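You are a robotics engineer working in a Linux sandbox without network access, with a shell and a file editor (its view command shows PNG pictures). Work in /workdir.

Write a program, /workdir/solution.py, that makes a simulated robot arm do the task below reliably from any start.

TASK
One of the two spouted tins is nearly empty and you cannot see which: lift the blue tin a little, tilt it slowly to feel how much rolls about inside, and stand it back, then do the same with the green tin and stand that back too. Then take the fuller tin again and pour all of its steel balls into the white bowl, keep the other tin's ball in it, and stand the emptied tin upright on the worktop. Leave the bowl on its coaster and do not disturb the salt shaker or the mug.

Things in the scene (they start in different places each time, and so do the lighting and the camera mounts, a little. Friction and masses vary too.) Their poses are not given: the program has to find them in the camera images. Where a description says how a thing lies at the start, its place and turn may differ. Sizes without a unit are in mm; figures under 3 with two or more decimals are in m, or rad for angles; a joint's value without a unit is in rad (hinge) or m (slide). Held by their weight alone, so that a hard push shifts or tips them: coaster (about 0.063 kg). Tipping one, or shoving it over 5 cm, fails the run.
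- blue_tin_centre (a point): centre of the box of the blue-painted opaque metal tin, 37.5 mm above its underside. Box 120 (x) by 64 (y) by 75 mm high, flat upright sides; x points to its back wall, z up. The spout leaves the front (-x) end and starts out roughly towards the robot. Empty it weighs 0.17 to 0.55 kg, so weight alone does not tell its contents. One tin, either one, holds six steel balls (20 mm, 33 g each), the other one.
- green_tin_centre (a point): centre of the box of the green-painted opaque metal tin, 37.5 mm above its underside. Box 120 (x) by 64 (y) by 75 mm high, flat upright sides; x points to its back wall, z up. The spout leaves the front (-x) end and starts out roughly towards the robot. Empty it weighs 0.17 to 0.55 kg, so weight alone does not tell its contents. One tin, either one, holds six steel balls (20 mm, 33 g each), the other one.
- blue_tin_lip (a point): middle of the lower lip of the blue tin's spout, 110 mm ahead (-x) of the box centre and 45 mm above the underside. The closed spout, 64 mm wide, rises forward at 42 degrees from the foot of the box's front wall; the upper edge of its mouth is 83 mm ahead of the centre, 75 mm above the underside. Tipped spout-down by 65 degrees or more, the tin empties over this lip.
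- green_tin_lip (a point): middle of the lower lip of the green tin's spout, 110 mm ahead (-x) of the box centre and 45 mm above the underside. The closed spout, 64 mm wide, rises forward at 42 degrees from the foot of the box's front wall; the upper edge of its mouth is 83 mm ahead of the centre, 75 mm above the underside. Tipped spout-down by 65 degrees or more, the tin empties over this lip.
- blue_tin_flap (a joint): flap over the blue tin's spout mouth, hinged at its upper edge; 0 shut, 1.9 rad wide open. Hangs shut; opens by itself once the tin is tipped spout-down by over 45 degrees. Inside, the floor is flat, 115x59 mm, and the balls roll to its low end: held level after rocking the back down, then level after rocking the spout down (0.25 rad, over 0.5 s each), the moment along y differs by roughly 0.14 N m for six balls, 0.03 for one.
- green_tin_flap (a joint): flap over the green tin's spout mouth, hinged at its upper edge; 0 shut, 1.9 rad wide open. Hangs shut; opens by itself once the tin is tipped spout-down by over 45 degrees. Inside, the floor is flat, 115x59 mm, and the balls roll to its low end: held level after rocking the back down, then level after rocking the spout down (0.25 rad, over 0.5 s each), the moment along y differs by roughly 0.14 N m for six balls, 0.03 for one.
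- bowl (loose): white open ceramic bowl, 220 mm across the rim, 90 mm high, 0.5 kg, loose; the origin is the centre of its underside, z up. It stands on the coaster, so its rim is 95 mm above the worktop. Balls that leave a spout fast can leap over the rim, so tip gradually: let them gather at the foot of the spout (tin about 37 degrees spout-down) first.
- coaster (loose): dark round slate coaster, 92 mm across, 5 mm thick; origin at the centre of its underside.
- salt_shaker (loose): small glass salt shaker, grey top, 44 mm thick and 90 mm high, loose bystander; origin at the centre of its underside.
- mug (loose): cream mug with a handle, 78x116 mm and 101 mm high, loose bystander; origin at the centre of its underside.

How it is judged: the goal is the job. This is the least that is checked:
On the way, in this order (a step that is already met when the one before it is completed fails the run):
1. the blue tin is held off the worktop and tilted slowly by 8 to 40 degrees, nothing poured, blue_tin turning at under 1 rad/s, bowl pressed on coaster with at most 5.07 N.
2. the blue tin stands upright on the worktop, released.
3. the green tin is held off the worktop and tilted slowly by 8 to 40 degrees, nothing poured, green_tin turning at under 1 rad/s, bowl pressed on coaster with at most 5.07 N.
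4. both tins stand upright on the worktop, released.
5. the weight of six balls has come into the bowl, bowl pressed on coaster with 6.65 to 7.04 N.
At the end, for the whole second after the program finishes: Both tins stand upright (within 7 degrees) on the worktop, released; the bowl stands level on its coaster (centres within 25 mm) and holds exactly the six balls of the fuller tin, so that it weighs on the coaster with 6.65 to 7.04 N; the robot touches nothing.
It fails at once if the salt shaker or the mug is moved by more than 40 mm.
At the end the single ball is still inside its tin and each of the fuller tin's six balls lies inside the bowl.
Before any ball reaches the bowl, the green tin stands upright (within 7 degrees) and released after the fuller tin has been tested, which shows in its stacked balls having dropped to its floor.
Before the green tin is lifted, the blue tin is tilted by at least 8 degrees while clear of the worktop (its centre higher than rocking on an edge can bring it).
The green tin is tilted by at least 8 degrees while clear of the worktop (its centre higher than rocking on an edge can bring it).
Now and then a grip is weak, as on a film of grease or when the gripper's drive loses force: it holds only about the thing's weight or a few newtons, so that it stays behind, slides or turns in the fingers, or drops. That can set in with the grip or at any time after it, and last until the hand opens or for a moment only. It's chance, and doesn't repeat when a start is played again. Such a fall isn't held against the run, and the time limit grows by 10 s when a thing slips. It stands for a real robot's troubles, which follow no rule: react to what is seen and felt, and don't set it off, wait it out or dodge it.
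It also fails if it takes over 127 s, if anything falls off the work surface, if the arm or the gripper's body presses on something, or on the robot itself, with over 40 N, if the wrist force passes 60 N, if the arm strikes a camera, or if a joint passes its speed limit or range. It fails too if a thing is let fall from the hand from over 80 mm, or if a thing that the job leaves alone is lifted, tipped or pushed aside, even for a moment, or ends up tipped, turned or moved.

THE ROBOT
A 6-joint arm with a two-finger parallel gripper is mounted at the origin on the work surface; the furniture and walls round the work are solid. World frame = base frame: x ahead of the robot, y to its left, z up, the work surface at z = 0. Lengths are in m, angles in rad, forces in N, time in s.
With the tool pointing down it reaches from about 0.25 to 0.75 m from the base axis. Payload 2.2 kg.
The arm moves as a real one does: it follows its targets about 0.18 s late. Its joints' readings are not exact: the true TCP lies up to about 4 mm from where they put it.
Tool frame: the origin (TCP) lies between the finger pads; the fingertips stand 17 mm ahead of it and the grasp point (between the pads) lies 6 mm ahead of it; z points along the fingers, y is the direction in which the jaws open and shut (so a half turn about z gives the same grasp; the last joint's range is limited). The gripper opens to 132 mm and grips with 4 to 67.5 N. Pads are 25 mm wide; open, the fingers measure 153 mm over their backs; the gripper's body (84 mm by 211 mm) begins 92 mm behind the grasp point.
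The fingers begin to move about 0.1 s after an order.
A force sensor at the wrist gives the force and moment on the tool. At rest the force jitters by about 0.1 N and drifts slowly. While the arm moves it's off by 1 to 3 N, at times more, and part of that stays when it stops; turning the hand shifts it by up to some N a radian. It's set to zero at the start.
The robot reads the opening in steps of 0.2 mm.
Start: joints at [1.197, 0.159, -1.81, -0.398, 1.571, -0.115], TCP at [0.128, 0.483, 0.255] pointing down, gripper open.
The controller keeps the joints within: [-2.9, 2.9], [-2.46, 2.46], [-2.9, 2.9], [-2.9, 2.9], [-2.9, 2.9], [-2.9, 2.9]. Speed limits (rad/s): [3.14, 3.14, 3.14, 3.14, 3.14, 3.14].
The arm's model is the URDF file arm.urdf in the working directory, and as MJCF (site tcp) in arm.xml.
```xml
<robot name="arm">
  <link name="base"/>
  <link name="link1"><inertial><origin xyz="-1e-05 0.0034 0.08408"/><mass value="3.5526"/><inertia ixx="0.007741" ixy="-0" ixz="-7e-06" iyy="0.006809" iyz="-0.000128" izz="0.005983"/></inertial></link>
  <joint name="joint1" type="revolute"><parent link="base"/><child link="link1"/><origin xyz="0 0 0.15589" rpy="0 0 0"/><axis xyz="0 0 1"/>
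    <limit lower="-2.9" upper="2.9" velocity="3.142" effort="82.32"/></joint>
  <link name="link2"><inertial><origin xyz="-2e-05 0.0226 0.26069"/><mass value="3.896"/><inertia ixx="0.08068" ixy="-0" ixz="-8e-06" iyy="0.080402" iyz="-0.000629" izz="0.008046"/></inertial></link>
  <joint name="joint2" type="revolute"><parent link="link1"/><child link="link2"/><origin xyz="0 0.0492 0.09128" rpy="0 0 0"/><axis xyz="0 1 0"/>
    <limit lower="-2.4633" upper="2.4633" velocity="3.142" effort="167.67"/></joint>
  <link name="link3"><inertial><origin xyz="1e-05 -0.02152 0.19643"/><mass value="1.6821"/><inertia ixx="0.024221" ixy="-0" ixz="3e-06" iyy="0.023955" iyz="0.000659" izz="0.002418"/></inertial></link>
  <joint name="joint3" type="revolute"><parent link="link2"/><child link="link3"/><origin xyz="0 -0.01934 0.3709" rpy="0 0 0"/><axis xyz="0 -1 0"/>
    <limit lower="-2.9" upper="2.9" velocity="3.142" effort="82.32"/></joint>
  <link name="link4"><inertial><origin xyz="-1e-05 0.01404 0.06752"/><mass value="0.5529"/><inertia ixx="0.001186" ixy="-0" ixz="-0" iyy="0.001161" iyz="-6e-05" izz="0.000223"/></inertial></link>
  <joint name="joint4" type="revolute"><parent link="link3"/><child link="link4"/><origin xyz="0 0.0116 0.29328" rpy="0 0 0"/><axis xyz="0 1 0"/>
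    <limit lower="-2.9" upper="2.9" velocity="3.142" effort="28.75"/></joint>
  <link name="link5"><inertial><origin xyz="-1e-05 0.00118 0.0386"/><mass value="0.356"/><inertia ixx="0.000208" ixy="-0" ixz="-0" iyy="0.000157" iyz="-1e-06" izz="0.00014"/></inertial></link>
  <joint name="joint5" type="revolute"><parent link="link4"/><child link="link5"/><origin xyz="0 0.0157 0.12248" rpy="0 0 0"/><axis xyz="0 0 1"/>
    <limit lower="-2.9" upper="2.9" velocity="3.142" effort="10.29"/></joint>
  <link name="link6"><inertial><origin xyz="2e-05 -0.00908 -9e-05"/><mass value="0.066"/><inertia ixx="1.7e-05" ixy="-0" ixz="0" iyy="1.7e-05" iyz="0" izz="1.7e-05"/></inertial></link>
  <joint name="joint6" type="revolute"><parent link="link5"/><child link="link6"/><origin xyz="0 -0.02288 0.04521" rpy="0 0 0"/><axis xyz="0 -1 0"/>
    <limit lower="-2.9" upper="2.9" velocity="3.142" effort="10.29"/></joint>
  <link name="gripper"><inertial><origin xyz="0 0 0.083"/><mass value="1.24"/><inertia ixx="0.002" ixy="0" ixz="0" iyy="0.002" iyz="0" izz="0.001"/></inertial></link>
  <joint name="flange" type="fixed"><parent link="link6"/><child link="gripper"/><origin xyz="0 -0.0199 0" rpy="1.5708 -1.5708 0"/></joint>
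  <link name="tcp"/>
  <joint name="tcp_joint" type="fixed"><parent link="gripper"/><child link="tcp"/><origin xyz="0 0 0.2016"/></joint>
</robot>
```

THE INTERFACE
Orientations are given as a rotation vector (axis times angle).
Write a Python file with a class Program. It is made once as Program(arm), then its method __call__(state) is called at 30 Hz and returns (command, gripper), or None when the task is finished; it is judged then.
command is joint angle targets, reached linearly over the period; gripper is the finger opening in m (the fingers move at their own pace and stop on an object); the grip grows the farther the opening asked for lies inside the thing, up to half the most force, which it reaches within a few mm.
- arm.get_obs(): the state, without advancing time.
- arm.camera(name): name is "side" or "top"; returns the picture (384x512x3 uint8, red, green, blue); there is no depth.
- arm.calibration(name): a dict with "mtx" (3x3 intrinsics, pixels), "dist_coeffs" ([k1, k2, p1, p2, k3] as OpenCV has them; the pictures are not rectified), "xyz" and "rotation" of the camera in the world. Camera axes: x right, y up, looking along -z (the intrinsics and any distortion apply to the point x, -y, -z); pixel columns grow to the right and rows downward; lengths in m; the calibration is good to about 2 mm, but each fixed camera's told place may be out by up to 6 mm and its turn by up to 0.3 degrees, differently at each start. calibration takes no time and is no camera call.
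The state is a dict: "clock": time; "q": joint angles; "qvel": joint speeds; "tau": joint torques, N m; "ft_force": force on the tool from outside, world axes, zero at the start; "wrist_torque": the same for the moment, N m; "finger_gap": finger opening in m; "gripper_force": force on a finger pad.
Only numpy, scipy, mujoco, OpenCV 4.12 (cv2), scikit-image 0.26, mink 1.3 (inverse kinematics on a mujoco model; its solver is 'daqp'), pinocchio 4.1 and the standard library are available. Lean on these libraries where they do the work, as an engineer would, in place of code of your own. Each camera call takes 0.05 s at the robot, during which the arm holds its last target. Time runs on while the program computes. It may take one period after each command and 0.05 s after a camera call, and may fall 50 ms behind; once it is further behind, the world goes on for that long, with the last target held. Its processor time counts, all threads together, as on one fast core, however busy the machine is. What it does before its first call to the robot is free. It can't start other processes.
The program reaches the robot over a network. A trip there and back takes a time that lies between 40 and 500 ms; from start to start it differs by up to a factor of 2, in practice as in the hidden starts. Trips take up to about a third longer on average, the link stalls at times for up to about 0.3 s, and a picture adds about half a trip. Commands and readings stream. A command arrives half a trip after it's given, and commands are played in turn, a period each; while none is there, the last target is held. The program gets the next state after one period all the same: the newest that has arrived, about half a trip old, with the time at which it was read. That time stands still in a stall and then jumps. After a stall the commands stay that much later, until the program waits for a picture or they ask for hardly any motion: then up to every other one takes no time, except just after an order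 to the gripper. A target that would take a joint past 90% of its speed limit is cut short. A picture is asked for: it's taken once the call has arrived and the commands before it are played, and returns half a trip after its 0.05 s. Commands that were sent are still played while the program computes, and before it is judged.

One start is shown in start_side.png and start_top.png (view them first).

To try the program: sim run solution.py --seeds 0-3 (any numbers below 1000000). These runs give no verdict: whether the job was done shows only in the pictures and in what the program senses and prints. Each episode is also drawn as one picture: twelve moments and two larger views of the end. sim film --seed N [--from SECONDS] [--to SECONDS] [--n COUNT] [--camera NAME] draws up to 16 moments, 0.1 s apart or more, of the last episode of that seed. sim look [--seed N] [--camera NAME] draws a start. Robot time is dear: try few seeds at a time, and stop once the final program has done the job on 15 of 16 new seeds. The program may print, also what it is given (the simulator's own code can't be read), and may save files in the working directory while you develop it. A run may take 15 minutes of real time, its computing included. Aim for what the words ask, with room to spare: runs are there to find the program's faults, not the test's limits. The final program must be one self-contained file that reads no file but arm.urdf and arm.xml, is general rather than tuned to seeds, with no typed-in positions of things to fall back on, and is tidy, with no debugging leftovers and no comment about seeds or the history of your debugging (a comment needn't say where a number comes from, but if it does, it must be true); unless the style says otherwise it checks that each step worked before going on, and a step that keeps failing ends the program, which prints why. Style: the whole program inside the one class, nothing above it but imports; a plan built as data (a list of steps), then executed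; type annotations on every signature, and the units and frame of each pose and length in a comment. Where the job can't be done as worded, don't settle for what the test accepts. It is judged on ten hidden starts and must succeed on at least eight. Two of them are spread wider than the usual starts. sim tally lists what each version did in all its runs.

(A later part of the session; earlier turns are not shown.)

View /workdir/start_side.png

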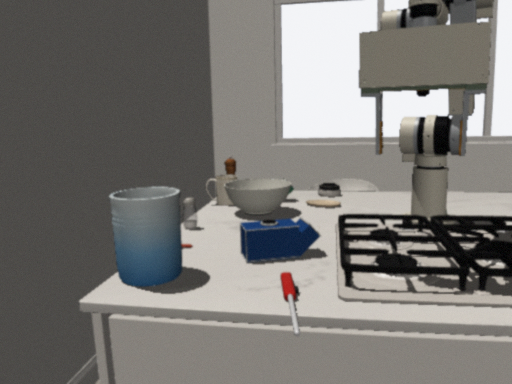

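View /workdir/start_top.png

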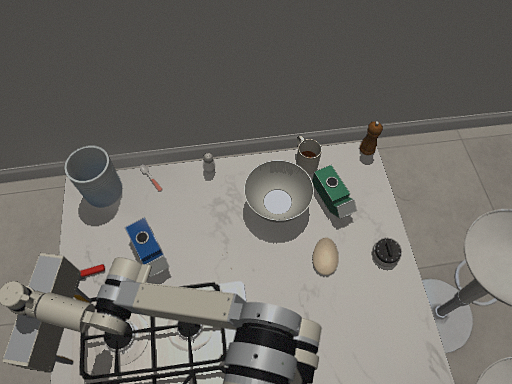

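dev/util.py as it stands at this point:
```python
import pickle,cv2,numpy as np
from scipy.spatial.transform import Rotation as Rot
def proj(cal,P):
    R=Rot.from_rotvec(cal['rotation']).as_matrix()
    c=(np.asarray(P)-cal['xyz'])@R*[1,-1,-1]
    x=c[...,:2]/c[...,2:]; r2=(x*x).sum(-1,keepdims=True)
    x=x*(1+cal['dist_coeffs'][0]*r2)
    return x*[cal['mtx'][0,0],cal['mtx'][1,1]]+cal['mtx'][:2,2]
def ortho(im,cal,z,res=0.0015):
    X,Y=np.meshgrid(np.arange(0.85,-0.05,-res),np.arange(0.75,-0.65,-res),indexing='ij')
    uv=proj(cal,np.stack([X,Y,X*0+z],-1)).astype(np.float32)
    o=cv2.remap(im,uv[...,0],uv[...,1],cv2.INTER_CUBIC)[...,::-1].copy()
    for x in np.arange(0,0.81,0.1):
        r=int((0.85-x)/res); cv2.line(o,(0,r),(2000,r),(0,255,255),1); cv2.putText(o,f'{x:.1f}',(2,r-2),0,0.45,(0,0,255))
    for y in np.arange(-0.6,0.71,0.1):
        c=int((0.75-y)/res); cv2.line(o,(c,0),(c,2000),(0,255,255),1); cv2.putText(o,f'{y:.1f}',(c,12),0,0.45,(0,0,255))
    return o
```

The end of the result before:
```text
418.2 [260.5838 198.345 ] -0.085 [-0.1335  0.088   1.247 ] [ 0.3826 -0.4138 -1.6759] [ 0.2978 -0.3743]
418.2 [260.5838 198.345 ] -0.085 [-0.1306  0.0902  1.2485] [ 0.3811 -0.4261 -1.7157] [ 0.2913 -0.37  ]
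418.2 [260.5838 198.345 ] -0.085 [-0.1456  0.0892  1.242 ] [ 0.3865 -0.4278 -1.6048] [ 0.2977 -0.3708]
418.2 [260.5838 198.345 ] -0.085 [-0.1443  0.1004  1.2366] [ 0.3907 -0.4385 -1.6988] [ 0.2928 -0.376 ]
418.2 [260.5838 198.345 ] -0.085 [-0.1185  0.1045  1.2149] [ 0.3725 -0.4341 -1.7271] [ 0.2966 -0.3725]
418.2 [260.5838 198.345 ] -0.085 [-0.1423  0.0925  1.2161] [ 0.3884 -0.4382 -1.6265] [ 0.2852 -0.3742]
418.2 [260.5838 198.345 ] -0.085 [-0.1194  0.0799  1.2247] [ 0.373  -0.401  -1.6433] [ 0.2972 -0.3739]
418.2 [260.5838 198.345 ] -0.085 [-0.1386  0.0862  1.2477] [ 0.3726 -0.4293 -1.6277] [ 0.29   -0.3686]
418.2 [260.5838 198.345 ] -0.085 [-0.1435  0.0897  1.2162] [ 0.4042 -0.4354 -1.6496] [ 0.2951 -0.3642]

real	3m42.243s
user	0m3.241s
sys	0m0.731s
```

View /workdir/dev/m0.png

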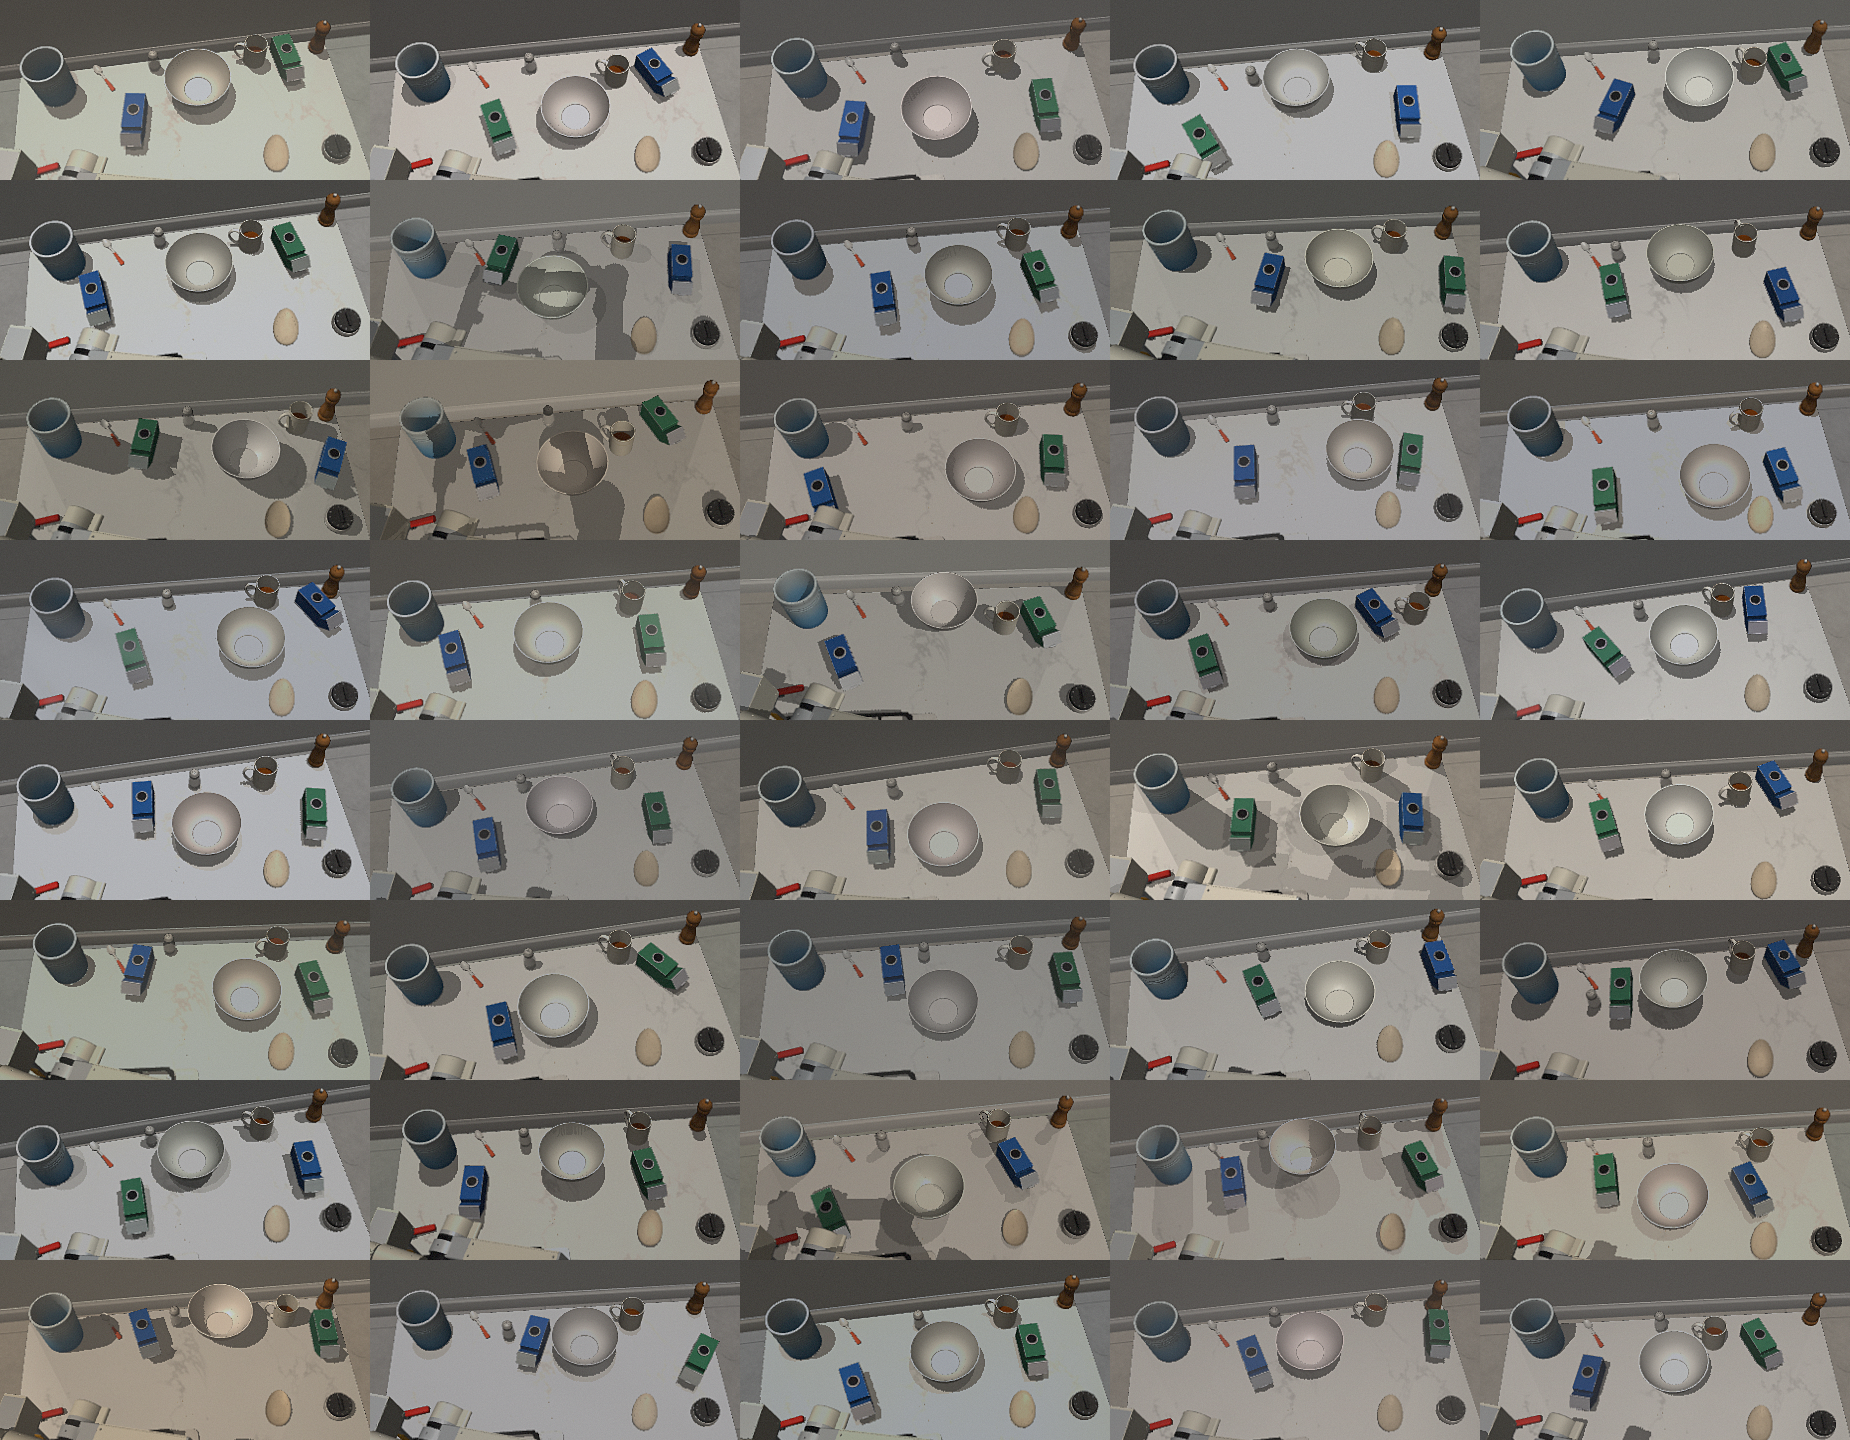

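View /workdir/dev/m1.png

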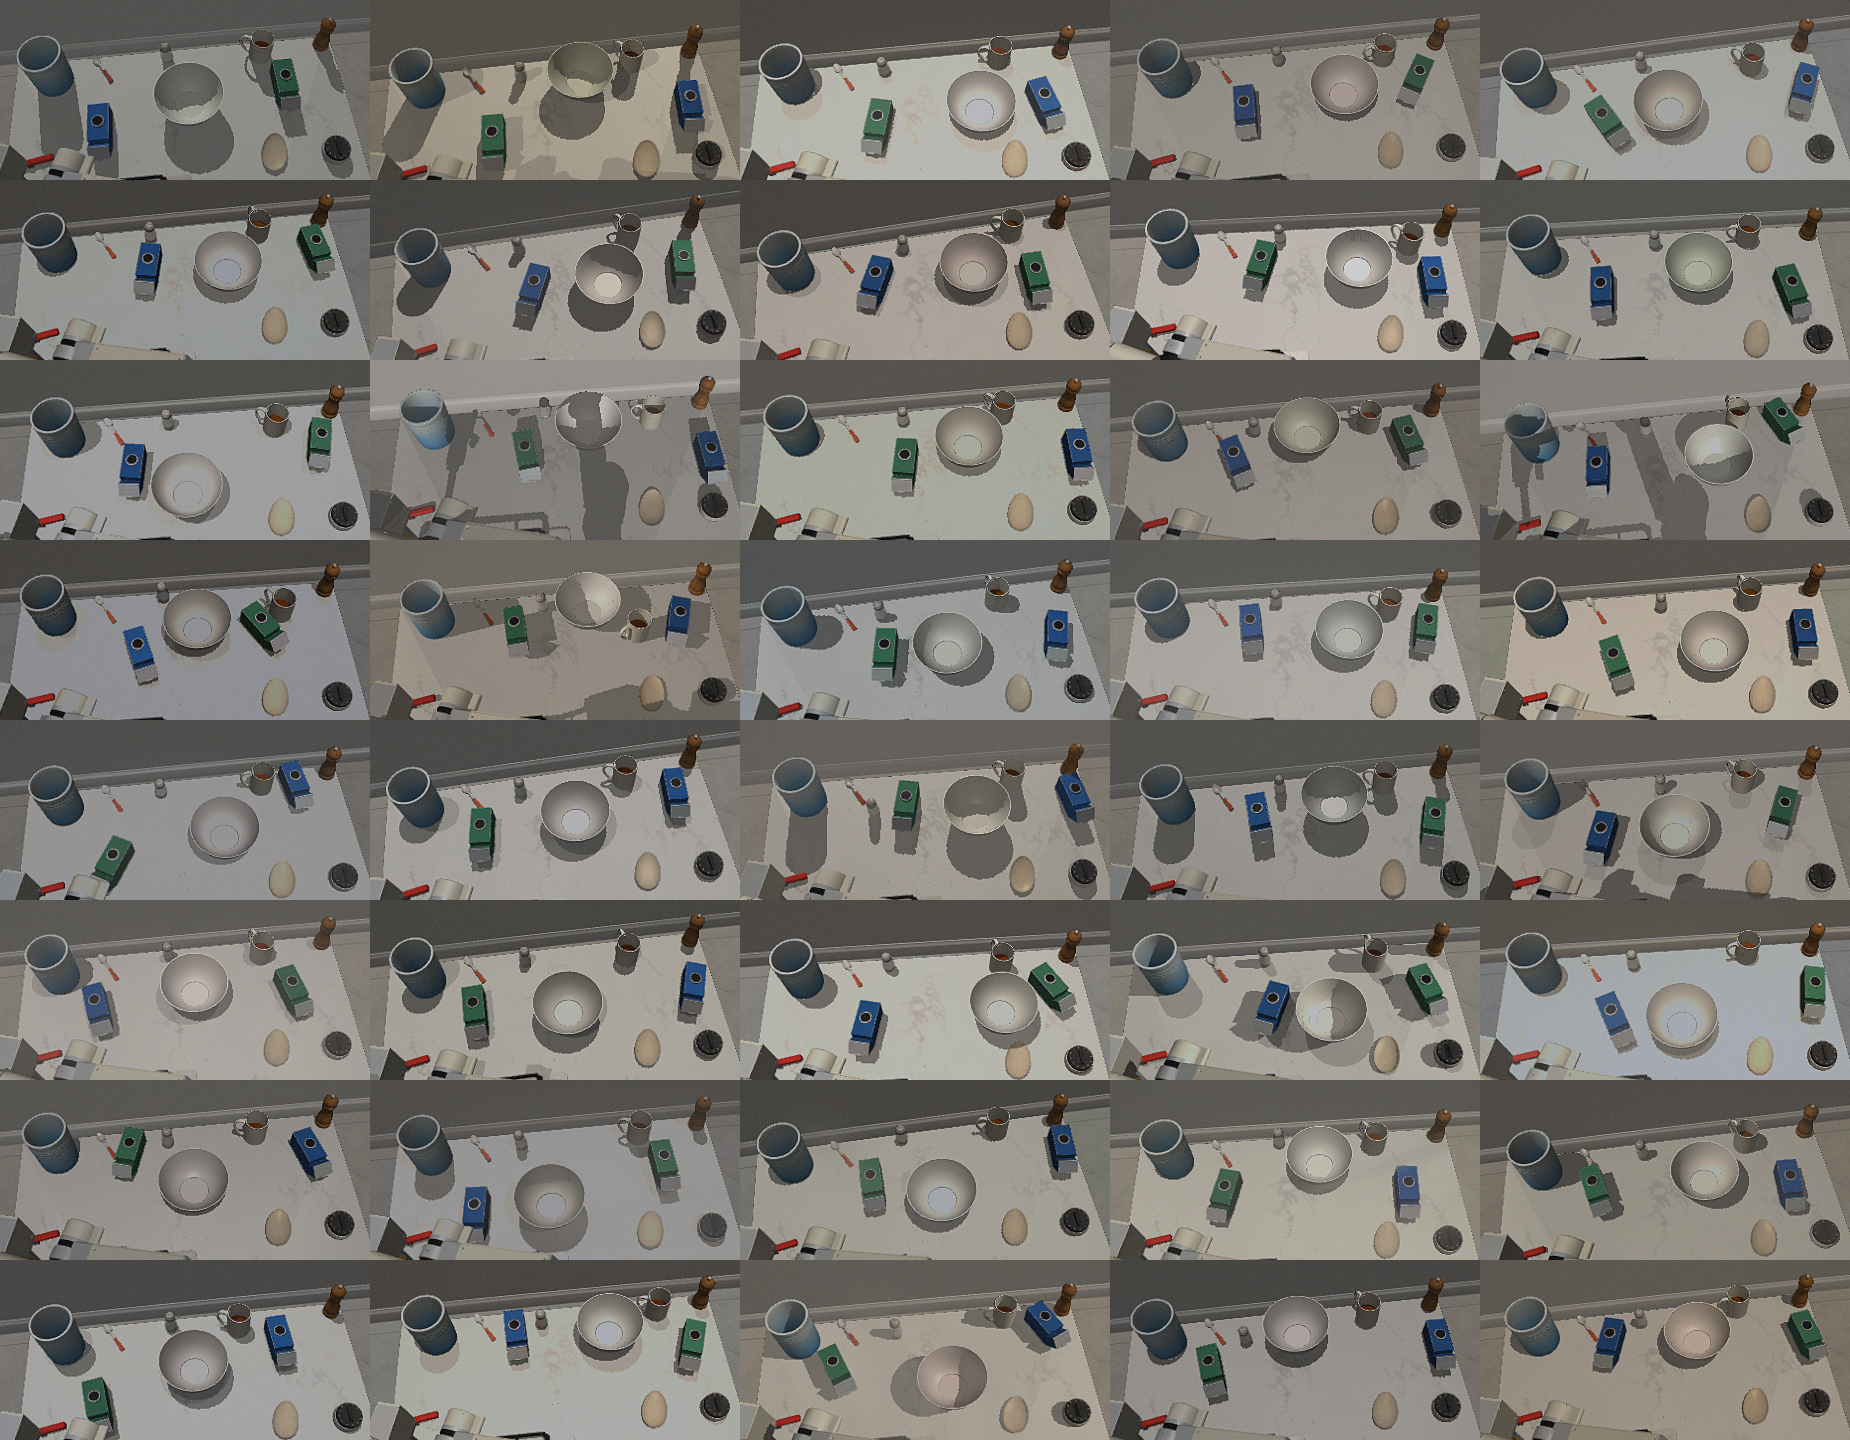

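```bash
cd /workdir/dev; cat > calib.py <<'E'
from util import *
from scipy.optimize import least_squares
import glob
def back(cal,uv,z):
    n=cv2.undistortPoints(np.float64(uv).reshape(-1,1,2),cal['mtx'],cal['dist_coeffs']).reshape(-1,2)
    d=np.c_[n[:,0],-n[:,1],-np.ones(len(n))]@Rot.from_rotvec(cal['rotation']).as_matrix().T
    return cal['xyz']+d*((z-cal['xyz'][2])/d[:,2])[:,None]
if __name__=='__main__':
  sift=cv2.SIFT_create(contrastThreshold=0.015)
  def feat(im):
    g=cv2.resize(cv2.cvtColor(im,cv2.COLOR_RGB2GRAY),None,fx=2,fy=2,interpolation=cv2.INTER_CUBIC); g=cv2.convertScaleAbs(g,alpha=150/np.percentile(g,80))
    k,d=sift.detectAndCompute(g,None); return np.array([p.pt for p in k])/2-0.25,d
  refs=[]
  for k in range(9):
    d=pickle.load(open(f'cap{k}.pkl','rb')); c=d['cal']['top']; uv,de=feat(d['top0']); P=back(c,uv,0.0)
    ok=(P[:,0]<0.72)&(P[:,1]<0.66)&(P[:,1]>-0.46)&((P[:,0]>0.36)|(P[:,1]<-0.15))
    P2=back(c,uv,0.035); hob=(P2[:,0]<0.1)&(P2[:,1]>0.15)&(P2[:,1]<0.55)&(uv[:,1]>345); 
    tim=np.hypot(P2[:,0]-.294,P2[:,1]+.372)<0.05
    P[hob|tim]=P2[hob|tim]; ok|=hob
    refs.append((P[ok],de[ok]))
  out={}
  for f in sorted(glob.glob('looks/*.png')):
    im=cv2.imread(f)[...,::-1].copy(); uv,de=feat(im); A=[];B=[]
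    for P,D in refs:
      for m,n in cv2.BFMatcher().knnMatch(D,de,k=2):
        if m.distance<0.75*n.distance: A.append(P[m.queryIdx]);B.append(uv[m.trainIdx])
    A=np.array(A);B=np.array(B); x0=np.array([-.133,.09,1.23,.385,-.425,-1.66]); x=x0
    mk=lambda x:dict(c,xyz=x[:3],rotation=x[3:])
    for s in (8,3,1.2):
      x=least_squares(lambda x:np.r_[(proj(mk(x),A)-B).ravel(),(x-x0)/[.012,.012,.015,.02,.02,.06]],x,loss='cauchy',f_scale=s).x
    out[f]=(im,mk(x)); n=(np.linalg.norm(proj(mk(x),A)-B,axis=1)<2).sum()
    if n<60: print(f,n,x.round(3))
  for k in range(9):
    d=pickle.load(open(f'cap{k}.pkl','rb')); out[f'cap{k}']=(d['top'][0],d['cal']['top'])
  pickle.dump(out,open('set.pkl','wb'))
E
python3 calib.py; python3 -c "
from util import *
S=pickle.load(open('set.pkl','rb'))
cv2.imwrite('a.png',np.mean([ortho(im,c,0.0) for im,c in S.values()],0).astype(np.uint8))
# triangulate vase / mill
from calib import back
d=pickle.load(open('cap0.pkl','rb')); t,s=d['cal']['top'],d['cal']['side']
T=lambda u,v:[u/4+40-.375,v/4+100-.375]; Sd=lambda u,v:[u/4+60-.375,v/4+120-.375]
for name,a,b in (('vase',T(234,250),Sd(350,297)),('mill',T(1367,82),Sd(672,150)),('mug',T(1095,177),Sd(648,222)),('cap',T(673,273),Sd(570,330))):
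  best=min(((np.linalg.norm(proj(s,back(t,a,z))[0]-b),z) for z in np.arange(0,.3,.001))); print(name,best,back(t,a,best[1]))
print(back(t,[T(148,262),T(320,236)],0.18), back(t,[T(1330,105),T(1388,100)],0.14),back(t,[T(1303,180),T(1368,178)],0.01))
ims=[]
for k in list(S)[:16]:
  im,c=S[k]; X,Y=np.meshgrid(np.arange(0.74,0.54,-.001),np.arange(0.4,-0.48,-.001),indexing='ij')
  uv=proj(c,np.stack([X,Y,X*0+.09],-1)).astype(np.float32); ims.append(cv2.remap(im,uv[...,0],uv[...,1],cv2.INTER_CUBIC)[...,::-1])
cv2.imwrite('b.png',np.vstack([np.hstack(ims[i:i+2]) for i in range(0,16,2)]))
"
```

View /workdir/dev/a.png

View /workdir/dev/b.png

```text
vase (np.float64(2.450578519171453), np.float64(0.168)) [[0.65436149 0.51087817 0.168     ]]
mill (np.float64(2.1788847961179245), np.float64(0.136)) [[ 0.70462078 -0.42593382  0.136     ]]
mug (np.float64(0.880800325445472), np.float64(0.095)) [[ 0.66989752 -0.18733451  0.095     ]]
cap (np.float64(1.0899326593006486), np.float64(0.076)) [[0.63994067 0.17473731 0.076     ]]
[[0.6451898  0.5743926  0.18      ]
 [0.64802705 0.43836057 0.18      ]] [[ 0.6822859  -0.38620511  0.14      ]
 [ 0.68047056 -0.43622948  0.14      ]] [[ 0.69823308 -0.39406245  0.01      ]
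 [ 0.69182094 -0.45359603  0.01      ]]
```

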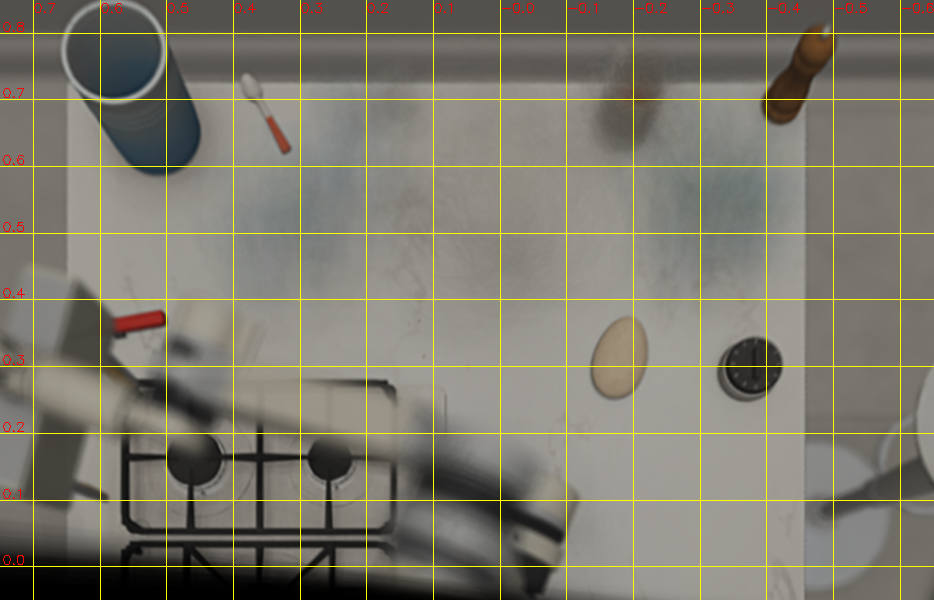

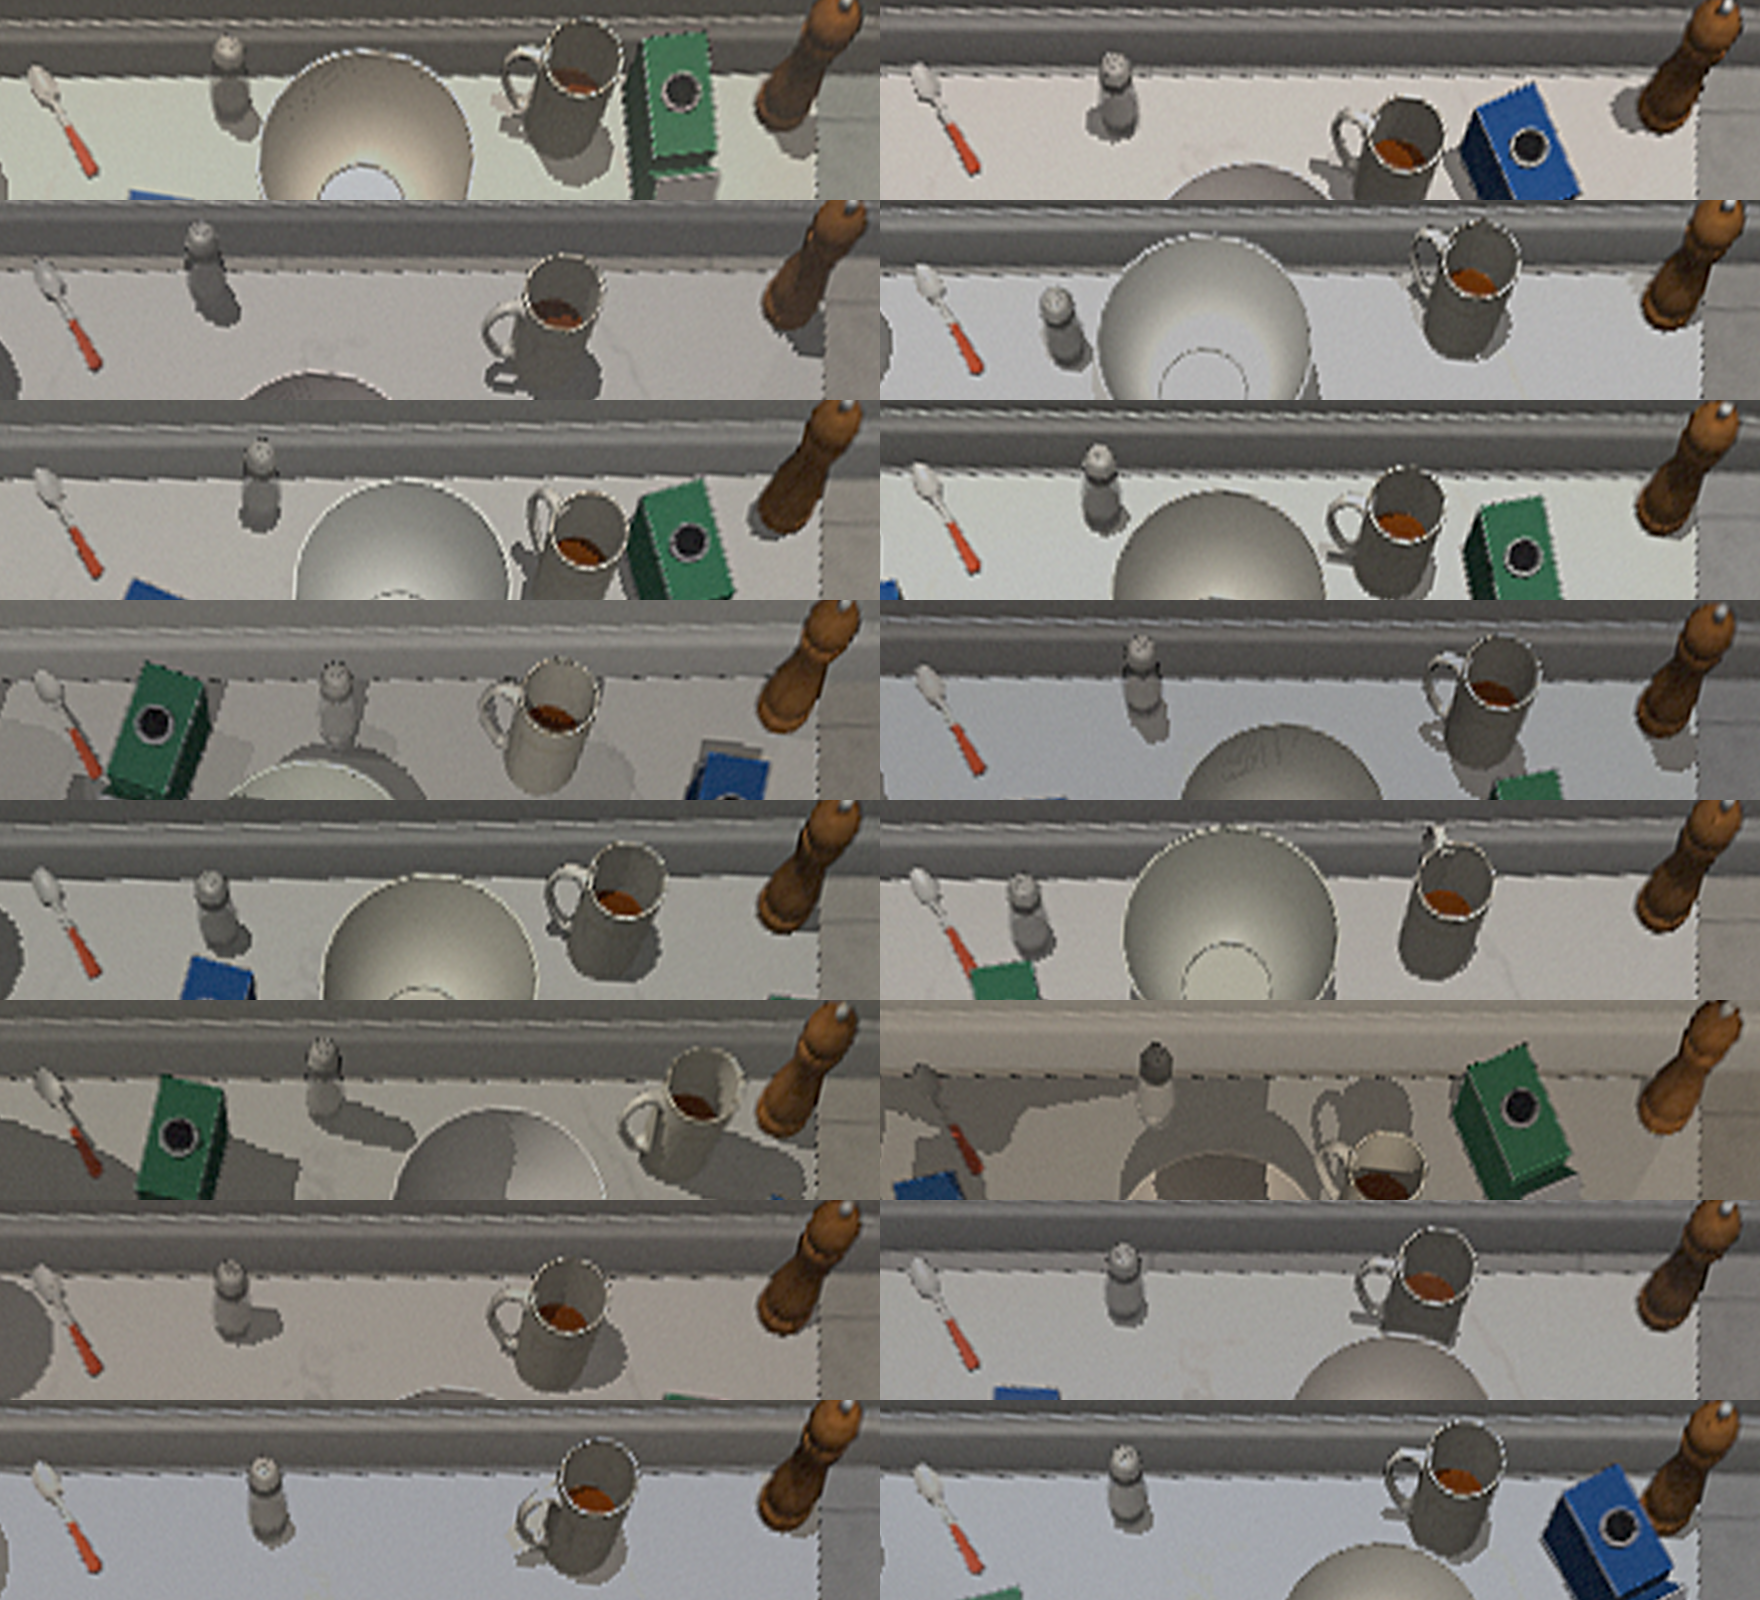

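```bash
cd /workdir/dev; cat > per.py <<'E'
import cv2, numpy as np
from scipy.optimize import minimize
from scipy.spatial.transform import Rotation
class P:
    CELL=0.002
    X_RANGE=(0.1,0.86); Y_RANGE=(-0.66,0.72)
    ROUND={'bowl':((0.109,0.095),),
           'vase':((0.066,0.175),(0.064,0.12),(0.063,0.06),(0.06,0.01)),
           'mill':((0.023,0.115),(0.019,0.07),(0.025,0.035),(0.029,0.008)),
           'mug':((0.038,0.101),(0.038,0.07),(0.037,0.04),(0.035,0.005)),
           'shaker':((0.016,0.082),(0.018,0.05),(0.020,0.03),(0.019,0.008))}
    HUE={'blue':(104,122),'green':(62,88)}
    def __init__(s,cal):
        s.cal=cal; s.R=Rotation.from_rotvec(cal['rotation']).as_matrix()
    def project(s,p):
        c=(p-s.cal['xyz'])@s.R*[1,-1,-1]
        n=c[...,:2]/c[...,2:]
        n=n*(1+s.cal['dist_coeffs'][0]*(n*n).sum(-1,keepdims=True))
        return n*np.diag(s.cal['mtx'])[:2]+s.cal['mtx'][:2,2]
    def plan_view(s,im,z):
        x,y=np.meshgrid(np.arange(*s.X_RANGE,s.CELL),np.arange(*s.Y_RANGE,s.CELL),indexing='ij')
        uv=s.project(np.stack([x,y,np.full_like(x,z)],-1)).astype(np.float32)
        return cv2.remap(im,uv,None,cv2.INTER_CUBIC,borderMode=cv2.BORDER_REPLICATE)
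    def edges(s,im):
        v=np.log(cv2.GaussianBlur(s.plan_view(im,0.09).astype(np.float32),(0,0),0.7)+20)
        gx=cv2.Sobel(v,cv2.CV_32F,0,1)/8; gy=cv2.Sobel(v,cv2.CV_32F,1,0)/8
        t=np.stack([(gx*gx-gy*gy).mean(-1),(2*gx*gy).mean(-1),(gx*gx+gy*gy).mean(-1)],-1)
        t=cv2.GaussianBlur(t,(0,0),0.8)
        return t[...,:2]/(t[...,2:]+0.02**2)
    def score(s,E,name,c):
        prof=s.ROUND[name]; n=48 if name=='bowl' else 16
        pts=[(*prof[0],a) for a in np.arange(n)*2*np.pi/n]
        pts+=[(*p,a) for p in prof[1:] for a in (np.pi/2,-np.pi/2)]
        if len(prof)>1: pts+=[(*prof[-1],a) for a in np.pi+np.linspace(-1,1,5)]
        r,z,a=np.float32(pts).T
        cam=s.cal['xyz'].astype(np.float32); d=(c-cam[:2]).astype(np.float32)
        ang=np.arctan2(d[:,1],d[:,0])[:,None]+a
        k=(cam[2]-0.09)/(cam[2]-z); co,si=np.cos(ang),np.sin(ang)
        x=(cam[0]+(d[:,:1]+r*co)*k-s.X_RANGE[0])/s.CELL; y=(cam[1]+(d[:,1:]+r*si)*k-s.Y_RANGE[0])/s.CELL
        e=cv2.remap(E,y,x,cv2.INTER_LINEAR)
        return (e[...,0]*(co*co-si*si)+e[...,1]*2*co*si).mean(1)
    def find_round(s,E,name,taken):
        g=lambda xs,ys:np.stack(np.meshgrid(xs,ys),-1).reshape(-1,2)
        c=g(np.arange(0.3,0.76,0.0045),np.arange(-0.55,0.62,0.0045))
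        r=s.ROUND[name][0][0]
        for x,y,rr in taken: c=c[np.hypot(c[:,0]-x,c[:,1]-y)>rr+r]
        sc=s.score(E,name,c); f=np.linspace(-.004,.004,9)
        c=(c[np.argsort(-sc)[:25],None]+g(f,f)).reshape(-1,2)
        sc=s.score(E,name,c); i=sc.argmax()
        far=np.linalg.norm(c-c[i],axis=1)>0.025
        return c[i],sc[i],(sc[far].max() if far.any() else 0)
    def paint(s,im,col):
        h,sa,v=cv2.split(cv2.cvtColor(im,cv2.COLOR_RGB2HSV))
        lo,hi=s.HUE[col]
        return ((h>=lo)&(h<=hi)&(sa>70)&(v>12))
    def draw(s,pose,org,shape):
        K=4
        c,si=np.cos(pose[2]),np.sin(pose[2]); R=np.array([[c,-si,0],[si,c,0],[0,0,1]]); t=np.array([pose[0],pose[1],0])
        out=np.zeros((shape[0]*K,shape[1]*K),np.uint8)
        for pts,val in s.PARTS:
            uv=(s.project(pts@R.T+t)-org+0.5)*K-0.5
            cv2.fillConvexPoly(out,cv2.convexHull(np.int32(uv*16)),val,shift=4)
        return cv2.resize(out,shape[::-1],interpolation=cv2.INTER_AREA)/255
    def find_tin(s,im,col):
        m=s.paint(im,col).astype(np.float32)
        top=s.plan_view(m,0.075)
        n,lab,st,cen=cv2.connectedComponentsWithStats(cv2.morphologyEx((top>.5).astype(np.uint8),cv2.MORPH_OPEN,np.ones((5,5))))
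        best=(0,None)
        for i in range(1,n):
            if st[i,4]*s.CELL**2<0.003: continue
            c=cen[i][::-1]*s.CELL+[s.X_RANGE[0],s.Y_RANGE[0]]
            org=np.clip(np.int32(s.project(np.r_[c,0.075]))-45,0,[512-90,384-90]); crop=m[org[1]:org[1]+90,org[0]:org[0]+90]
            def cost(p):
                d=s.draw(p*[.01,.01,.1],org,crop.shape); it=(d*crop).sum(); return -it/(d.sum()+crop.sum()-it)
            st0=[np.r_[(c+0.015*c/np.linalg.norm(c)+0.005*np.array([np.cos(a),np.sin(a)]))*100,a*10] for a in np.arange(24)*np.pi/12]
            st0.sort(key=cost)
            for p in st0[:4]:
                r=minimize(cost,p,method='Nelder-Mead',options=dict(initial_simplex=p+np.r_[np.zeros((1,3)),np.eye(3)],xatol=.03,fatol=1e-3))
                if -r.fun>best[0]: best=(-r.fun,r.x*[.01,.01,.1])
        return best
ex=lambda xz:np.array([(x,y,z) for x,z in xz for y in (-.032,.032)])
P.PARTS=[(ex([(.06,0),(.06,.075),(-.06,0),(-.06,.075)]),255),(ex([(-.06,0),(-.11,.045),(-.083,.075),(-.06,.054)]),255),(ex([(-.11,.045),(-.083,.075)]),0),
 (np.array([(.018*np.cos(a),.018*np.sin(a),z) for a in np.arange(12)*np.pi/6 for z in (.075,.079)]),0)]
if __name__=='__main__':
    import pickle,time
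    cv2.setNumThreads(1)
    S=pickle.load(open('set.pkl','rb')); tiles=[]; res={}
    for k,(im,cal) in S.items():
        t0=time.process_time(); p=P(cal); E=p.edges(im); taken=[]; r={}
        o=cv2.resize(im[...,::-1],None,fx=2,fy=2,interpolation=cv2.INTER_CUBIC); line=k
        for col in p.HUE:
            sc,pose=p.find_tin(im,col); r[col]=(pose,sc); line+=f' {col} {sc:.2f} {pose.round(3)}'
            c,si=np.cos(pose[2]),np.sin(pose[2]); R=np.array([[c,-si,0],[si,c,0],[0,0,1]])
            for pts,_ in p.PARTS: cv2.polylines(o,[cv2.convexHull(np.int32((p.project(pts@R.T+[*pose[:2],0])*2+.5)*16))],True,(0,255,255),1,shift=4)
            taken+=[(pose[0]+d*c,pose[1]+d*si,.03) for d in (-.08,-.04,0,.03)]
        t1=time.process_time()
        for n in p.ROUND:
            c,sc,s2=p.find_round(E,n,taken); rr,z=p.ROUND[n][0]; taken.append((*c,rr-0.005)); r[n]=(c,sc,s2); line+=f' {n} {sc:.2f}/{s2:.2f}'
            a=np.linspace(0,6.3,30); cv2.polylines(o,[np.int32((p.project(np.c_[c[0]+rr*np.cos(a),c[1]+rr*np.sin(a),a*0+z])*2+.5)*16)],True,(0,0,255),1,shift=4)
        print(line,f'{t1-t0:.2f} {time.process_time()-t1:.2f}'); cv2.putText(o,k,(110,230),0,.6,(0,255,0)); tiles.append(o[210:570,100:840]); res[k]=r
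    pickle.dump((res,tiles),open('res.pkl','wb'))
    cv2.imwrite('a.png',np.vstack([np.hstack(tiles[i:i+2]) for i in range(6,14,2)]))
E
OMP_NUM_THREADS=1 python3 per.py > per.txt; head -30 per.txt; python3 -c "
import pickle,numpy as np
res,t=pickle.load(open('res.pkl','rb'))
for n in res['cap0']:
  a=np.array([r[n][0] for r in res.values()]); s=np.array([r[n][1] for r in res.values()]); print(n,a.min(0).round(3),a.max(0).round(3),np.sort(s)[[0,1,2,5,10,60]].round(2),[list(res)[i] for i in np.argsort(s)[:4]])
"
```

View /workdir/dev/a.png

```text
looks/100.png blue 0.66 [ 0.496  0.252 -0.078] green 0.53 [ 0.657 -0.289 -0.067] bowl 0.83/0.00 vase 0.94/0.00 mill 0.69/0.45 mug 0.66/0.00 shaker 0.66/0.47 0.17 0.06
looks/101.png blue 0.86 [ 0.602 -0.253  0.391] green 0.85 [0.466 0.287 0.265] bowl 0.88/0.54 vase 0.93/0.00 mill 0.65/0.46 mug 0.84/0.46 shaker 0.70/0.44 0.16 0.06
looks/102.png blue 0.76 [0.46  0.348 6.1  ] green 0.62 [ 0.467 -0.264  6.203] bowl 0.87/0.49 vase 0.89/0.00 mill 0.57/0.39 mug 0.55/0.47 shaker 0.52/0.38 0.16 0.08
looks/103.png blue 0.90 [ 0.472 -0.273 -0.132] green 0.87 [0.431 0.388 0.482] bowl 0.82/0.00 vase 0.92/0.00 mill 0.68/0.50 mug 0.67/0.48 shaker 0.79/0.48 0.15 0.07
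looks/104.png blue 0.89 [0.506 0.264 5.876] green 0.84 [ 0.607 -0.295  0.261] bowl 0.85/0.00 vase 0.92/0.00 mill 0.59/0.51 mug 0.68/0.39 shaker 0.47/0.35 0.17 0.08
looks/105.png blue 0.74 [0.506 0.412 0.185] green 0.80 [ 0.591 -0.247  0.177] bowl 0.90/0.54 vase 0.92/0.00 mill 0.69/0.48 mug 0.72/0.51 shaker 0.74/0.48 0.16 0.08
looks/106.png blue 0.85 [ 0.535 -0.335  6.087] green 0.79 [0.625 0.248 5.961] bowl 0.80/0.00 vase 0.89/0.00 mill 0.66/0.40 mug 0.61/0.45 shaker 0.55/0.42 0.16 0.08
looks/107.png blue 0.87 [0.49  0.244 0.1  ] green 0.74 [ 0.517 -0.262  0.177] bowl 0.83/0.48 vase 0.94/0.00 mill 0.68/0.50 mug 0.73/0.51 shaker 0.59/0.45 0.16 0.08
looks/108.png blue 0.87 [0.53  0.195 6.016] green 0.83 [ 0.491 -0.402 -0.183] bowl 0.84/0.00 vase 0.92/0.00 mill 0.65/0.37 mug 0.67/0.47 shaker 0.59/0.51 0.15 0.08
looks/109.png blue 0.85 [ 0.459 -0.262  0.143] green 0.85 [0.527 0.273 0.186] bowl 0.77/0.00 vase 0.93/0.00 mill 0.66/0.42 mug 0.82/0.41 shaker 0.68/0.40 0.16 0.08
looks/110.png blue 0.87 [ 0.487 -0.382  5.83 ] green 0.79 [0.612 0.224 6.078] bowl 0.86/0.45 vase 0.91/0.00 mill 0.69/0.36 mug 0.59/0.44 shaker 0.41/0.37 0.16 0.08
looks/111.png blue 0.81 [0.515 0.348 0.238] green 0.85 [ 0.641 -0.244  0.386] bowl 0.75/0.40 vase 0.74/0.00 mill 0.61/0.44 mug 0.66/0.52 shaker 0.64/0.41 0.16 0.08
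looks/112.png blue 0.75 [0.444 0.457 0.301] green 0.79 [ 0.492 -0.294 -0.182] bowl 0.87/0.56 vase 0.90/0.00 mill 0.64/0.48 mug 0.63/0.48 shaker 0.56/0.46 0.16 0.08
Traceback (most recent call last):
  File "/workdir/dev/per.py", line 92, in <module>
    sc,pose=p.find_tin(im,col); r[col]=(pose,sc); line+=f' {col} {sc:.2f} {pose.round(3)}'
                                                                           ^^^^^^^^^^
AttributeError: 'NoneType' object has no attribute 'round'
Traceback (most recent call last):
  File "<string>", line 3, in <module>
    res,t=pickle.load(open('res.pkl','rb'))
                      ~~~~^^^^^^^^^^^^^^^^
FileNotFoundError: [Errno 2] No such file or directory: 'res.pkl'
```

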